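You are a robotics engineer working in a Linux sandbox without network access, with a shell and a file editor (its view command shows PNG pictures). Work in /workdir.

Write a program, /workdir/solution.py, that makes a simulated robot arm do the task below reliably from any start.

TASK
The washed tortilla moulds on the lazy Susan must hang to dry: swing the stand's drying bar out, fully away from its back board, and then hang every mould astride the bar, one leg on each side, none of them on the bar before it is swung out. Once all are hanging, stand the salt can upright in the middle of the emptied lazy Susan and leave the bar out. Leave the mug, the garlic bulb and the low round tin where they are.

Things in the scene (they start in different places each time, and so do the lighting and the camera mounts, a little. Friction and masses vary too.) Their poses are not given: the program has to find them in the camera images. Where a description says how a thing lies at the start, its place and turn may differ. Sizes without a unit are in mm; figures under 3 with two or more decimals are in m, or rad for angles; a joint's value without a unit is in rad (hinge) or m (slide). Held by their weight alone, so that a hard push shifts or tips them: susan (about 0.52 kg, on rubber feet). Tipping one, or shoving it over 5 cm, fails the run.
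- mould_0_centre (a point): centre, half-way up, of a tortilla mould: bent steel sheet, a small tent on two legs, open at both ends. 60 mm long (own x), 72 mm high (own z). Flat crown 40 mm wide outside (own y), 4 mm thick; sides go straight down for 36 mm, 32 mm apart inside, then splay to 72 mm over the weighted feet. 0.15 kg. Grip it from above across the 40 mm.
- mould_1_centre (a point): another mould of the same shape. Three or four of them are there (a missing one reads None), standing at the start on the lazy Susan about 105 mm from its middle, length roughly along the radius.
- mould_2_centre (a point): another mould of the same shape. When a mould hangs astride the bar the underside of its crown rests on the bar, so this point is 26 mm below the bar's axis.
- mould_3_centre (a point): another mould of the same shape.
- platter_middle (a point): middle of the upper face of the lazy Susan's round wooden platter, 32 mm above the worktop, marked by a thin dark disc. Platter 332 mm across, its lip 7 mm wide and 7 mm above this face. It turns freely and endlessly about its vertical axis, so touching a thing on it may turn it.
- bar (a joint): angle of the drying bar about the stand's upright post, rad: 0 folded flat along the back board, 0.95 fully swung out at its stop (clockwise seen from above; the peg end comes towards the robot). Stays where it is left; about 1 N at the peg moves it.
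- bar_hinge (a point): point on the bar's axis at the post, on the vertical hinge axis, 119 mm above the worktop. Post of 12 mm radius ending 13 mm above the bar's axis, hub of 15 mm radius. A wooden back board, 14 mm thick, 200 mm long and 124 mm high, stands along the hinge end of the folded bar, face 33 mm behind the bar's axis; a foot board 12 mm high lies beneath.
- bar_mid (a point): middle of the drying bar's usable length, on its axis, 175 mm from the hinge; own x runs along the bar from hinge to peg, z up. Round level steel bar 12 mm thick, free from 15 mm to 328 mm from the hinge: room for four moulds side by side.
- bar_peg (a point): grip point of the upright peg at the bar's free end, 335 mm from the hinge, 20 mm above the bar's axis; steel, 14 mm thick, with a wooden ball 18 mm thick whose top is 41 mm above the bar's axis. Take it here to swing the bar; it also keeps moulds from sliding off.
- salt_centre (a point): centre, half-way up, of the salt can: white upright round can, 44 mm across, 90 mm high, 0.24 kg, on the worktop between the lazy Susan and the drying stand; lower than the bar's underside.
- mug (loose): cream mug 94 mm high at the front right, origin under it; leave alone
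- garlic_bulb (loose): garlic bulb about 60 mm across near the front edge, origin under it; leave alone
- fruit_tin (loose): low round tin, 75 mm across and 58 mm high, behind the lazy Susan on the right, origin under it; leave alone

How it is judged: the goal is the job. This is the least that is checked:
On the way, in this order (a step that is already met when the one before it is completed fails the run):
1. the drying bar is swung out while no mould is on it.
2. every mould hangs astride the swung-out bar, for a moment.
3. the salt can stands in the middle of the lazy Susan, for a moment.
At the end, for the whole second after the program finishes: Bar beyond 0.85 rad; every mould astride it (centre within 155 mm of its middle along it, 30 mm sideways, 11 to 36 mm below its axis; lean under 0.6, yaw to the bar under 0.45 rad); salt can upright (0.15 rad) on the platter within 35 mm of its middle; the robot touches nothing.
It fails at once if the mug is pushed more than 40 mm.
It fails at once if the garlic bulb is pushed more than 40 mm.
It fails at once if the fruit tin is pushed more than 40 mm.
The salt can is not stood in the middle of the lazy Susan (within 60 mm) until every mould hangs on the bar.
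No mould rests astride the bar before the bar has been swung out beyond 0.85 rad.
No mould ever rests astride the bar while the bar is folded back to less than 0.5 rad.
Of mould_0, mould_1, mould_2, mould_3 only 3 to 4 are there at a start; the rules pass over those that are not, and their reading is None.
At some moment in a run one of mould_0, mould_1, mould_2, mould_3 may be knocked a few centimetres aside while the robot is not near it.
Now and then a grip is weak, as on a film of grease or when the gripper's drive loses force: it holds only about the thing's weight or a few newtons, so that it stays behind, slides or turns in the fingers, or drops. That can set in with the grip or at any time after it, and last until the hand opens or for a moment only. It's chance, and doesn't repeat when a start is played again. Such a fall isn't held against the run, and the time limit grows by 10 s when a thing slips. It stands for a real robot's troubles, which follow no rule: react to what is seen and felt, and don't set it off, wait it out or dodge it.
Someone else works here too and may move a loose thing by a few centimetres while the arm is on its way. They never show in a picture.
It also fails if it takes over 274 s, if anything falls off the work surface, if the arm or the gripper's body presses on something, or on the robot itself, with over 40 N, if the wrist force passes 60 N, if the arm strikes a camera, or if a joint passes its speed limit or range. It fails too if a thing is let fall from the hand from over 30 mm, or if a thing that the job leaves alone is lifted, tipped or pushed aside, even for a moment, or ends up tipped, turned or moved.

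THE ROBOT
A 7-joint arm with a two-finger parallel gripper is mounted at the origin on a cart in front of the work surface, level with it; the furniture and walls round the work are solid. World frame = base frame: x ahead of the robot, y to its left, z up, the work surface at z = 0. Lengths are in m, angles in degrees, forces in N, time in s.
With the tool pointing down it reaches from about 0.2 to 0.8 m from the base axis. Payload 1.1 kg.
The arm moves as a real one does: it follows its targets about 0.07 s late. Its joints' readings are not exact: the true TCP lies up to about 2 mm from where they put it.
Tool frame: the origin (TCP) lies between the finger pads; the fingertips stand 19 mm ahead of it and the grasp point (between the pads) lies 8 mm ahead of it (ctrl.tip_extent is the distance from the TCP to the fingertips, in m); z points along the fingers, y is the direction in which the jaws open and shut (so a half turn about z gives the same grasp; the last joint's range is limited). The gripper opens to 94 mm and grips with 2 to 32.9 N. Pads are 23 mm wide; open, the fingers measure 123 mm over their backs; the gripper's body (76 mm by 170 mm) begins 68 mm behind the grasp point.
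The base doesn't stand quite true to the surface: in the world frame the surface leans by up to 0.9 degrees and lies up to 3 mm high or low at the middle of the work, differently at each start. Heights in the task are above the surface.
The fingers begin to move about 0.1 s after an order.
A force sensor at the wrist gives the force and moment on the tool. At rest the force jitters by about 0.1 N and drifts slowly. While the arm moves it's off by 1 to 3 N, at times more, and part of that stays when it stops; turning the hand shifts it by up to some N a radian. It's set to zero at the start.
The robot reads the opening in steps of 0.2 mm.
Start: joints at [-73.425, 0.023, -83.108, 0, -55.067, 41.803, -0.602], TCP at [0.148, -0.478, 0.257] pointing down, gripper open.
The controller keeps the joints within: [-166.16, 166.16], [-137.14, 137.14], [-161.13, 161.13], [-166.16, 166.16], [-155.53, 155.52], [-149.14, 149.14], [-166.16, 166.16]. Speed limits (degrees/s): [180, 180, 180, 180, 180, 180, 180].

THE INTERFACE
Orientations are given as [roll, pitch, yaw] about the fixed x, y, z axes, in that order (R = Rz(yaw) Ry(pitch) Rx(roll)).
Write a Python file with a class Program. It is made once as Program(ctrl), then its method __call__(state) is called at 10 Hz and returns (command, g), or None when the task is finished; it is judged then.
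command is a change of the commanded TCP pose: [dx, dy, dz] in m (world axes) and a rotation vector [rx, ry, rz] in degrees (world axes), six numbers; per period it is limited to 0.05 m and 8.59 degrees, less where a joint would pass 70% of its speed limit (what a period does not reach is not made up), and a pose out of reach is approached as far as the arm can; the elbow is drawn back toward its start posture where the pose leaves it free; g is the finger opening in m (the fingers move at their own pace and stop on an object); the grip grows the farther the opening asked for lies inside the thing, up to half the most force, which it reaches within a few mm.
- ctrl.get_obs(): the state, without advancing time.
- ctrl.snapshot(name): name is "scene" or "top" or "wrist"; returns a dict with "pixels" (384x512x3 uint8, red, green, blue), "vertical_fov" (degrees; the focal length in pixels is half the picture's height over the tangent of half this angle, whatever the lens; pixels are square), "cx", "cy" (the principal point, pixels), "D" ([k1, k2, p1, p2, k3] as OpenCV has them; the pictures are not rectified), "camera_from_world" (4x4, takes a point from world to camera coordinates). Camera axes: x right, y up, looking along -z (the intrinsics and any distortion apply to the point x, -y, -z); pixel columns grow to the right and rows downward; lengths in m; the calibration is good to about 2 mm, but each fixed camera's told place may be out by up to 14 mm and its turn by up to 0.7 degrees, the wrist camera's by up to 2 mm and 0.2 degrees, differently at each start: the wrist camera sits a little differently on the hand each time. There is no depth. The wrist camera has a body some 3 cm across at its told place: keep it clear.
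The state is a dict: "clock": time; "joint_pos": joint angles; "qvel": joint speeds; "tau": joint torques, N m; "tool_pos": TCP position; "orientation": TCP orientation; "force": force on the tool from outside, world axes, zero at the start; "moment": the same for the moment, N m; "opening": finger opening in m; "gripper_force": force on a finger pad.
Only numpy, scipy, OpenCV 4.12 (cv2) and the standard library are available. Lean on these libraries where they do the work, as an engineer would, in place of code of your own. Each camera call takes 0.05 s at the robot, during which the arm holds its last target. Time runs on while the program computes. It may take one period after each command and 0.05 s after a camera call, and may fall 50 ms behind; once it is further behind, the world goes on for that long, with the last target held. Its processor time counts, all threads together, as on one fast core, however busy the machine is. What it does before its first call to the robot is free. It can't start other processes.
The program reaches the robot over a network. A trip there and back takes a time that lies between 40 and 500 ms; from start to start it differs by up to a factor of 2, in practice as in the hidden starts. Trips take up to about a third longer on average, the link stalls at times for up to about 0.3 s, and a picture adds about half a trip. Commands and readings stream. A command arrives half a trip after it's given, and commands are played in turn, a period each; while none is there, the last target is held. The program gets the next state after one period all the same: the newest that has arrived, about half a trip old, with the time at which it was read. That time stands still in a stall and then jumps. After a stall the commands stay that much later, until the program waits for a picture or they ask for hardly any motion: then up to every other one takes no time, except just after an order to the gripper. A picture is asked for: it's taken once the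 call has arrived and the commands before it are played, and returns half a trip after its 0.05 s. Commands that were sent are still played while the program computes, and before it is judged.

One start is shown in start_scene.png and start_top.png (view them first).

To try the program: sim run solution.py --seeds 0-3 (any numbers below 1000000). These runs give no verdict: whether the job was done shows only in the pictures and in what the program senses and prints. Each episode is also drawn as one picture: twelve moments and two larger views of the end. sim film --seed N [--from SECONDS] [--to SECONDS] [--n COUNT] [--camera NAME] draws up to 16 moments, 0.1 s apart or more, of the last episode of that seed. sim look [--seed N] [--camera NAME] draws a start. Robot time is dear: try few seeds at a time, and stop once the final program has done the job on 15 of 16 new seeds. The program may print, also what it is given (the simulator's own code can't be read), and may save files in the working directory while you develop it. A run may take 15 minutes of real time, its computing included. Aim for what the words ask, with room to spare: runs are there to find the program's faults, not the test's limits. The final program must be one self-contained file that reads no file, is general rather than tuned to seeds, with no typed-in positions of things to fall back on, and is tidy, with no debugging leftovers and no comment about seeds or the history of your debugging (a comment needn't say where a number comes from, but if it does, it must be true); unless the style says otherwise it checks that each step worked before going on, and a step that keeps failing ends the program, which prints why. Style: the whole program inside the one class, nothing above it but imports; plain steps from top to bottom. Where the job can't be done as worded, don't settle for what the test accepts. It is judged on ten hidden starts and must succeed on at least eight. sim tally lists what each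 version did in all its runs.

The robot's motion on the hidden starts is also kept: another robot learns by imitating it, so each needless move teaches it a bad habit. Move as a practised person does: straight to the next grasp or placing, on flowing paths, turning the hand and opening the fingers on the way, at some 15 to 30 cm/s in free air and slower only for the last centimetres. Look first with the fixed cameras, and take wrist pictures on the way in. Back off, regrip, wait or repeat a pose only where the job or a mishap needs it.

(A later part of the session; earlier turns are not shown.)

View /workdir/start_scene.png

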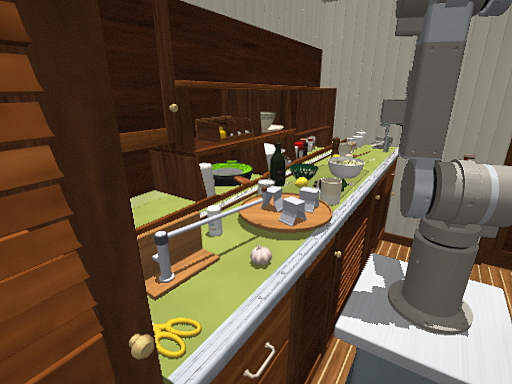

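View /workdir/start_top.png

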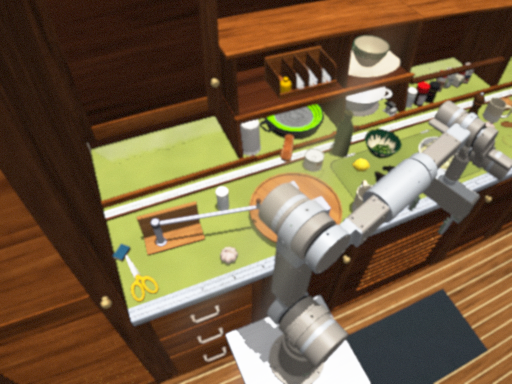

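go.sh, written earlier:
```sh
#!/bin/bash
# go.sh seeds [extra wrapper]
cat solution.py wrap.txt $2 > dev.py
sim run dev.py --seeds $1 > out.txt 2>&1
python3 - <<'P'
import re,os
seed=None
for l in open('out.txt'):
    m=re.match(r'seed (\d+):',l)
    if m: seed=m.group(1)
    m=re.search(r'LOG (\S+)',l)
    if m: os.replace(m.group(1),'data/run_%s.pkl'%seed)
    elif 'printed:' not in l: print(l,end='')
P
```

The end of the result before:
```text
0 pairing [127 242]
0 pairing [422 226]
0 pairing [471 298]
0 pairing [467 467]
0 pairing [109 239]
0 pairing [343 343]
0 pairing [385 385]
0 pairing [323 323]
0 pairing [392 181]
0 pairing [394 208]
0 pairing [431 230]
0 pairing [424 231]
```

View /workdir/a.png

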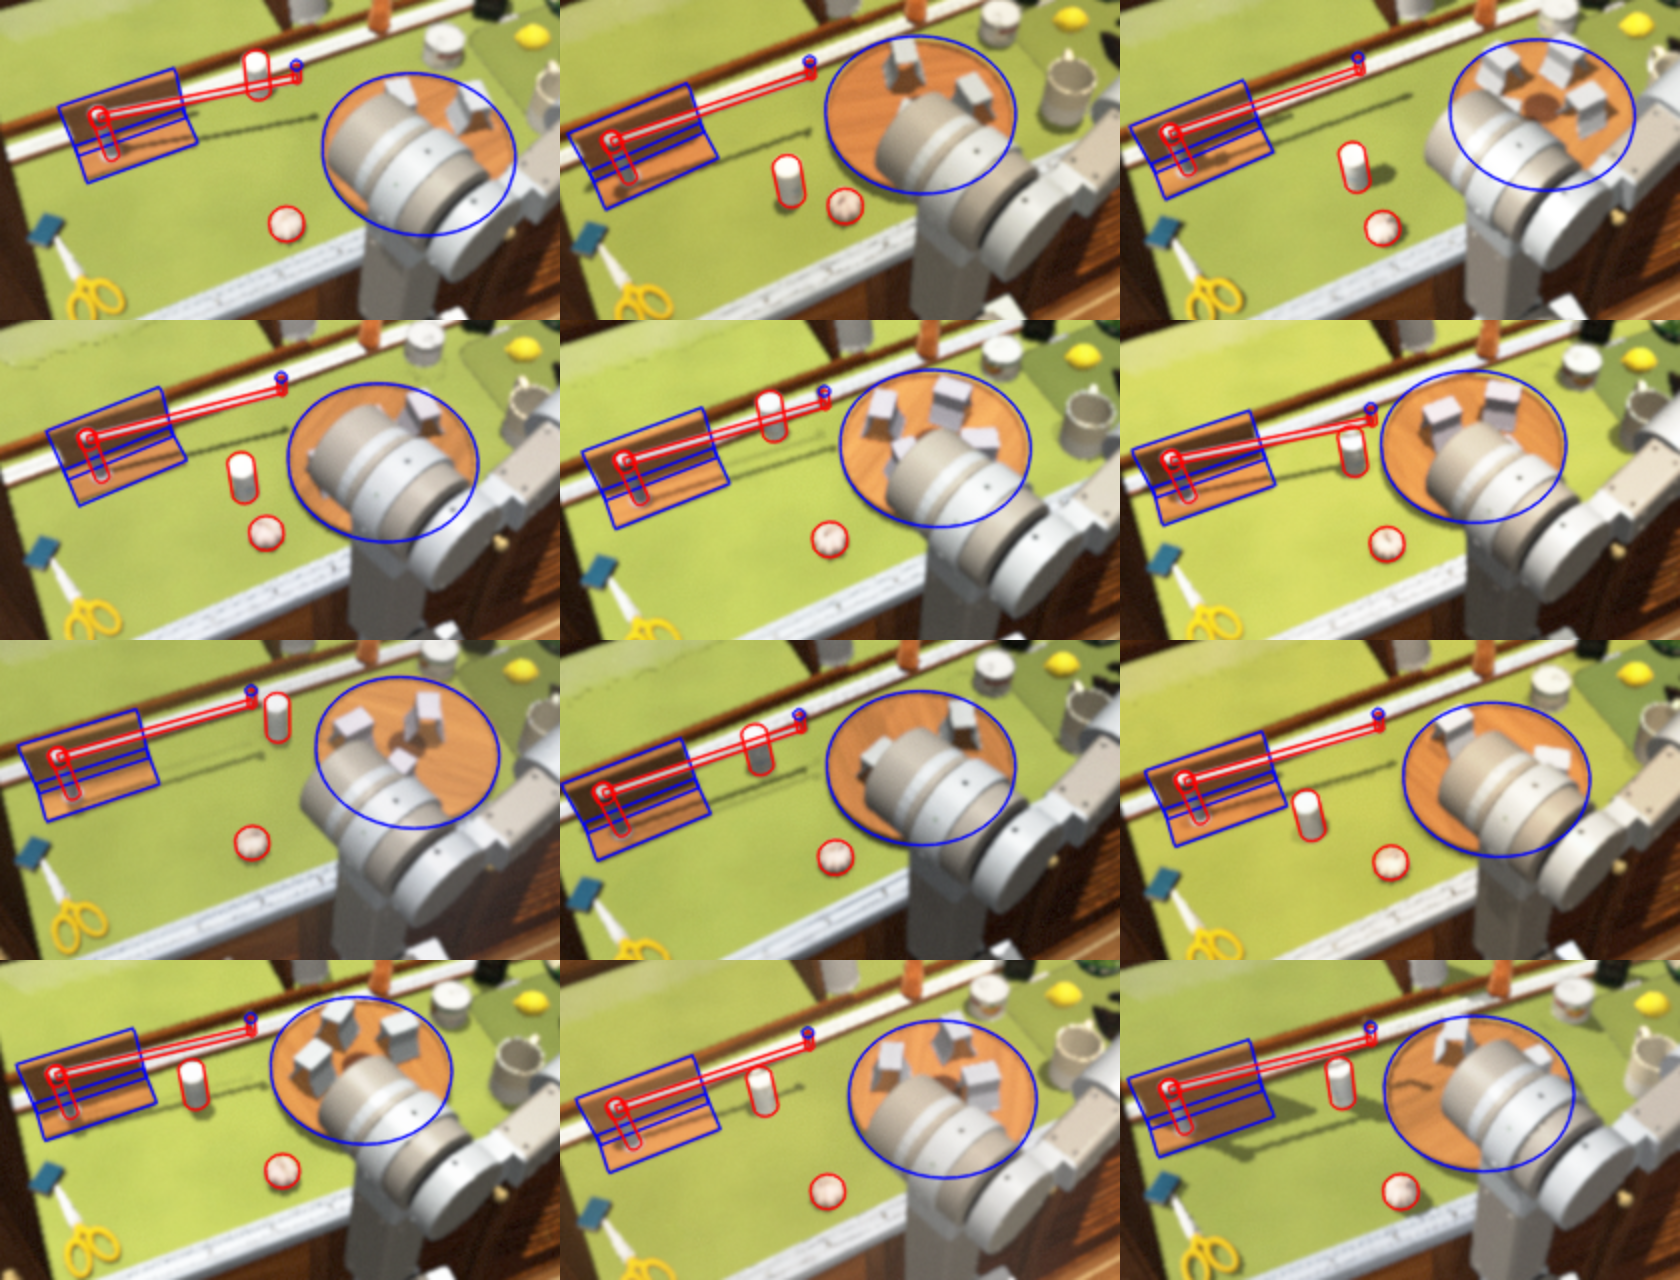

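```bash
cd /workdir; ./go.sh 0-3
```

```text
seed 0: ran (42.29 s, 1.13 s of it while the program computed)
  peaks (forces smoothed over 0.04 s; joint_speed as a share of its limit): {'wrist_N': 16.02, 'joint_speed': 0.4}
    0.0 pairing [134 236]
    1.9     mould [  0.4332  -0.3475   0.0694 -11.111    0.       0.    ] 0.9785 0.0374
    1.9     mould [  0.4917  -0.2348   0.0694 168.4206   0.       0.    ] 0.8777 0.0164
    1.9     mould [ 0.4071 -0.1708  0.0694 -2.6827  0.      0.    ] 0.9823 0.0361
    1.9     garlic [0.3778 0.0327 0.024  0.     0.     0.    ] 0.4975 0.0565
    3.3 peg [  0.5779  -0.0824 259.2625] [-0.0137  0.0077 -0.1677] [ 0.4217 -0.2353  0.0014] [0.2989 0.1461]
    3.3     can [ 0.6755 -0.0416  0.0464  0.      0.      0.    ] 0.3841 0.0386
    7.7 swung 56.3423 0.3349
    9.5     mould [  0.4927  -0.2361   0.0694 168.9357   0.       0.    ] 0.4185 0.016
    9.5     mould [  0.4339  -0.3507   0.0694 -10.5251   0.       0.    ] 0.2331 0.0112
    9.5     mould [ 0.408  -0.1715  0.0694 -2.9051  0.      0.    ] 0.8585 0.0091
    9.5     garlic [0.3793 0.0298 0.024  0.     0.     0.    ] 0.8481 0.082
    13.4     mould [  0.7227   0.2884   0.0944 196.4762   0.       0.    ] 0.0 0.0
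    13.4 bar [ 0.0008  0.0007  0.     -0.0849] 54.5159
    15.1 seated 0.0034
    17.8     mould [  0.4917  -0.2355   0.0694 168.8023   0.       0.    ] 0.8089 0.0148
    17.8     mould [  0.4332  -0.3491   0.0694 -10.8554   0.       0.    ] 0.2202 0.0419
    21.5     mould [  0.594    0.2163   0.0944 213.252    0.       0.    ] 0.7186 0.0087
    21.5     can [ 0.6757 -0.0465  0.0464  0.      0.      0.    ] 0.2411 0.033
    21.5 bar [0.    0.    0.    0.175] 54.3409
    23.3 seated 0.0043
    26.2     mould [  0.434   -0.348    0.0694 -10.0366   0.       0.    ] 0.8173 0.0264
    30.1     mould [  0.5385   0.1796   0.0944 213.2163   0.       0.    ] 0.7151 0.0059
    30.1     can [ 0.6768 -0.0455  0.0464  0.      0.      0.    ] 0.2718 0.0357
    30.1     mould [  0.5957   0.2167   0.0944 212.2018   0.       0.    ] 0.1528 0.0189
    30.1 bar [0.     0.     0.     0.0875] 54.2534
    32.0 seated 0.005
    33.2     mould [  0.5391   0.1792   0.0944 213.1266   0.       0.    ] 0.7064 0.0046
    33.2     mould [  0.5952   0.2167   0.0944 212.8138   0.       0.    ] 0.2171 0.0174
    33.2     mould [  0.4831   0.1429   0.0944 213.0871   0.       0.    ] 0.3466 0.0141
    35.0     can [ 0.6741 -0.0388  0.0464  0.      0.      0.    ] 0.8768 0.0685
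    39.1 seated 0.0001
    40.4     garlic [0.3786 0.0305 0.024  0.     0.     0.    ] 0.2602 0.0451
    40.4     can [  0.4203  -0.2398   0.0784 213.2655   0.       0.    ] 0.2624 0.0644
    40.4 done
seed 1: ran (42.61 s, 1.07 s of it while the program computed)
  peaks (forces smoothed over 0.04 s; joint_speed as a share of its limit): {'wrist_N': 18.25, 'joint_speed': 0.43}; upsets: ['mould_1 knocked at 38.0 s']
    0.0 pairing [435 240]
    2.1     mould [ 0.4547 -0.2756  0.0685 -2.0209  0.      0.    ] 0.9464 0.0593
    2.1     mould [  0.4562  -0.1528   0.0685 134.4918   0.       0.    ] 0.9345 0.0423
    2.1     can [0.465  0.0698 0.045  0.     0.     0.    ] 0.8401 0.0925
    2.1     mould [  0.5873  -0.215    0.0685 -19.339    0.       0.    ] 0.198 0.0263
    2.1     garlic [0.3954 0.0011 0.024  0.     0.     0.    ] 0.3635 0.0703
    3.5 peg [  0.5962  -0.0401 266.6222] [ 0.0142 -0.015   0.556 ] [ 0.4999 -0.1999  0.0005] [0.2781 0.2704]
    3.5     can [0.4623 0.0654 0.045  0.     0.     0.    ] 0.8692 0.0996
    3.5     mould [  0.5872  -0.2196   0.0685 -12.0208   0.       0.    ] 0.1369 0.0745
    7.7 swung 54.6266 0.3348
    9.8     mould [ 0.4571 -0.2777  0.0685 -1.5696  0.      0.    ] 0.5248 0.0128
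    9.8     mould [  0.4574  -0.1527   0.0685 134.4812   0.       0.    ] 0.9112 0.0218
    13.7     garlic [0.6193 0.3037 0.0245 0.     0.     0.    ] 0.1939 1.3166
    13.7 bar [ 0.0014 -0.0003  0.      0.2105] 54.2205
    15.5 seated -0.0013
    18.2     mould [  0.5868  -0.2147   0.0685 -18.9649   0.       0.    ] 0.8469 0.036
    22.0     mould [  0.5708   0.2595   0.0935 216.6378   0.       0.    ] 0.7086 0.0416
    22.0 bar [ 0.      0.      0.     -0.2625] 54.483
    23.7 seated 0.0016
    26.5     mould [ 0.4546 -0.2772  0.0685 -2.3656  0.      0.    ] 0.7683 0.021
    26.5     garlic [0.3972 0.0016 0.024  0.     0.     0.    ] 0.1188 0.0333
    30.3     mould [  0.5168   0.2196   0.0935 215.3528   0.       0.    ] 0.6995 0.0321
    30.3     mould [  0.5707   0.2598   0.0935 217.178    0.       0.    ] 0.1628 0.016
    30.3 bar [ 0.      0.      0.     -0.0656] 54.5487
    32.2 seated 0.0003
    33.5     mould [  0.5163   0.2195   0.0935 216.1547   0.       0.    ] 0.7038 0.0147
    33.5     mould [  0.4629   0.1806   0.0935 215.4516   0.       0.    ] 0.3609 0.0225
    33.5     mould [  0.5713   0.26     0.0935 217.529    0.       0.    ] 0.2142 0.0079
    35.3     can [0.4701 0.0648 0.045  0.     0.     0.    ] 0.9714 0.0586
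    35.3     garlic [ 0.4    -0.0007  0.024   0.      0.      0.    ] 0.867 0.1859
    35.3     mould [  0.5174   0.2226   0.0935 217.3635   0.       0.    ] 0.1441 0.0211
    35.3     mould [  0.4641   0.1836   0.0935 216.4204   0.       0.    ] 0.1316 0.0091
    39.6 seated 0.0001
    40.9 done
seed 2: ran (54.32 s, 1.17 s of it while the program computed)
  peaks (forces smoothed over 0.04 s; joint_speed as a share of its limit): {'wrist_N': 15.22, 'joint_speed': 0.51}; upsets: ['salt was moved 19 mm at 5.8 s', 'mould_3 knocked at 47.8 s']
    0.0 pairing [469 293]
    1.9     mould [  0.5212  -0.3765   0.0638 196.936    0.       0.    ] 0.7801 0.015
    1.9     mould [ 0.5573 -0.2587  0.0638 14.2112  0.      0.    ] 0.7783 0.0198
    1.9     mould [ 0.4095 -0.3435  0.0638 95.8246  0.      0.    ] 0.9349 0.0416
    1.9     mould [  0.4406  -0.2031   0.0638 137.0987   0.       0.    ] 0.8838 0.0367
    1.9     can [0.4902 0.0628 0.045  0.     0.     0.    ] 0.0831 0.0223
    3.6 peg [  0.6289  -0.0218 268.4235] [-0.0189 -0.0026  0.761 ] [ 0.4646 -0.2949 -0.0042] [0.4277 0.1357]
    3.6     can [0.4859 0.0588 0.0408 0.     0.     0.    ] 0.2386 0.0521
    7.9 swung 54.1072 0.3349
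    10.1     mould [ 0.4091 -0.3459  0.0638 94.6808  0.      0.    ] 0.4248 0.0161
    10.1     mould [  0.4408  -0.2036   0.0638 136.7767   0.       0.    ] 0.9214 0.0117
    10.1     mould [ 0.5584 -0.2597  0.0638 14.3145  0.      0.    ] 0.0364 0.0055
    14.4     mould [  0.7794   0.2945   0.0888 216.614    0.       0.    ] 0.0 0.0
    14.4 bar [ 0.      0.0018  0.     -0.4705] 54.9015
    16.1 seated 0.0058
    19.1     mould [ 0.5559 -0.2598  0.0638 14.9552  0.      0.    ] 0.7758 0.0233
    23.0     mould [  0.5937   0.2805   0.0888 216.3688   0.       0.    ] 0.7267 0.0136
    23.0 bar [0.     0.     0.     0.5844] 54.3171
    24.6 seated 0.0059
    27.9     mould [ 0.4146 -0.3487  0.0638 96.7203  0.      0.    ] 0.6883 0.0236
    27.9     mould [  0.5264  -0.378    0.0638 196.2208   0.       0.    ] 0.1736 0.0608
    32.2     mould [  0.5435   0.2411   0.0888 216.8818   0.       0.    ] 0.6995 0.0088
    32.2     mould [  0.5947   0.2813   0.0888 219.0435   0.       0.    ] 0.1332 0.0228
    32.2 bar [0.     0.     0.     0.2406] 54.0765
    33.8 seated 0.0067
    36.9     mould [  0.5225  -0.3771   0.0638 197.9736   0.       0.    ] 0.812 0.031
    41.1     mould [  0.4922   0.2011   0.0888 218.6412   0.       0.    ] 0.7158 0.0013
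    41.1     mould [  0.544    0.2418   0.0888 218.666    0.       0.    ] 0.1933 0.0063
    41.1     can [0.5057 0.0464 0.0408 0.     0.     0.    ] 0.1733 0.187
    41.1 bar [ 0.      0.      0.     -0.0437] 54.1202
    42.9 seated 0.0064
    44.2     mould [  0.4933   0.1996   0.0888 217.9134   0.       0.    ] 0.703 0.0126
    44.2     mould [  0.5451   0.2395   0.0888 217.3356   0.       0.    ] 0.2393 0.0304
    44.2     mould [  0.4396   0.1583   0.0888 218.2813   0.       0.    ] 0.3505 0.0268
    46.0     can [0.5044 0.0493 0.0408 0.     0.     0.    ] 1.0264 0.0073
    51.2 seated -0.0028
    52.5     can [  0.4652  -0.2977   0.0728 217.8661   0.       0.    ] 0.315 0.0407
    52.5 done
seed 3: ran (40.8 s, 0.69 s of it while the program computed)
  peaks (forces smoothed over 0.04 s; joint_speed as a share of its limit): {'wrist_N': 2.24, 'joint_speed': 0.44}; upsets: ['salt was moved 25 mm at 3.2 s', 'mould_3 knocked at 29.9 s']
    0.0 pairing [465 465]
    2.1     mould [ 0.4878 -0.1898  0.0642 93.9239  0.      0.    ] 0.9909 0.0154
    2.1     mould [ 0.4765 -0.2899  0.0642 -5.8756  0.      0.    ] 0.9777 0.0373
    2.1     mould [ 0.4532 -0.0963  0.0642 92.599   0.      0.    ] 0.8516 0.0357
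    2.1     can [0.5041 0.0398 0.045  0.     0.     0.    ] 0.8395 0.0483
    2.1     garlic [0.4054 0.0419 0.024  0.     0.     0.    ] 0.6648 0.0441
    2.1     mould [  0.375   -0.2101   0.0642 -12.4402   0.       0.    ] 0.4108 0.0385
    2.1     mould [  0.6512  -0.035    0.093  261.6315   0.       0.    ] 0.062 0.0286
    3.6 peg [  0.5941  -0.0791 261.7034] [-0.015   0.0095 -2.6766] [ 0.4553 -0.1987 -0.0038] [0.3214 0.171 ]
    3.6     can [0.4923 0.059  0.045  0.     0.     0.    ] 0.9692 0.0581
    8.8 MISHAP swing_bar the bar's stop was not felt
    10.8 peg [  0.6729  -0.0264 262.1908] [0.0788 0.0526 0.4873] [ 0.4553 -0.1987 -0.0038] [0. 0.]
    10.8     can [0.492  0.0595 0.045  0.     0.     0.    ] 0.98 0.0495
    10.8     mould [ 0.3588  0.2005  0.0322 35.8577  0.      0.    ] 0.0496 0.0
    16.2 MISHAP swing_bar the bar's stop was not felt
    18.2 peg [  0.7028  -0.0158 265.8652] [0.0299 0.0106 3.6744] [ 0.4553 -0.1987 -0.0038] [0. 0.]
    18.2     can [0.6445 0.2703 0.0412 0.     0.     0.    ] 0.1571 0.0621
    23.5 MISHAP swing_bar the bar's stop was not felt
    25.6 peg [  0.7094  -0.0132 266.7167] [0.0065 0.0026 0.8515] [ 0.4553 -0.1987 -0.0038] [ 0. 75.]
    25.6     can [0.6398 0.2696 0.0412 0.     0.     0.    ] 0.1914 0.2273
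    31.1 MISHAP swing_bar the bar's stop was not felt
    33.2 peg [  0.7109  -0.0109 267.0771] [0.0015 0.0023 0.3604] [ 0.4553 -0.1987 -0.0038] [ 0. 99.]
    33.2     can [0.6386 0.2699 0.0412 0.     0.     0.    ] 0.1966 0.2771
    38.6 MISHAP swing_bar the bar's stop was not felt
    Stopped: swing_bar kept failing: the bar's stop was not felt
seed 0 drawn, picture: /workdir/pics/film_20_0.png
seed 1 drawn, picture: /workdir/pics/film_20_1.png
seed 2 drawn, picture: /workdir/pics/film_20_2.png
seed 3 drawn, picture: /workdir/pics/film_20_3.png
4 run
```

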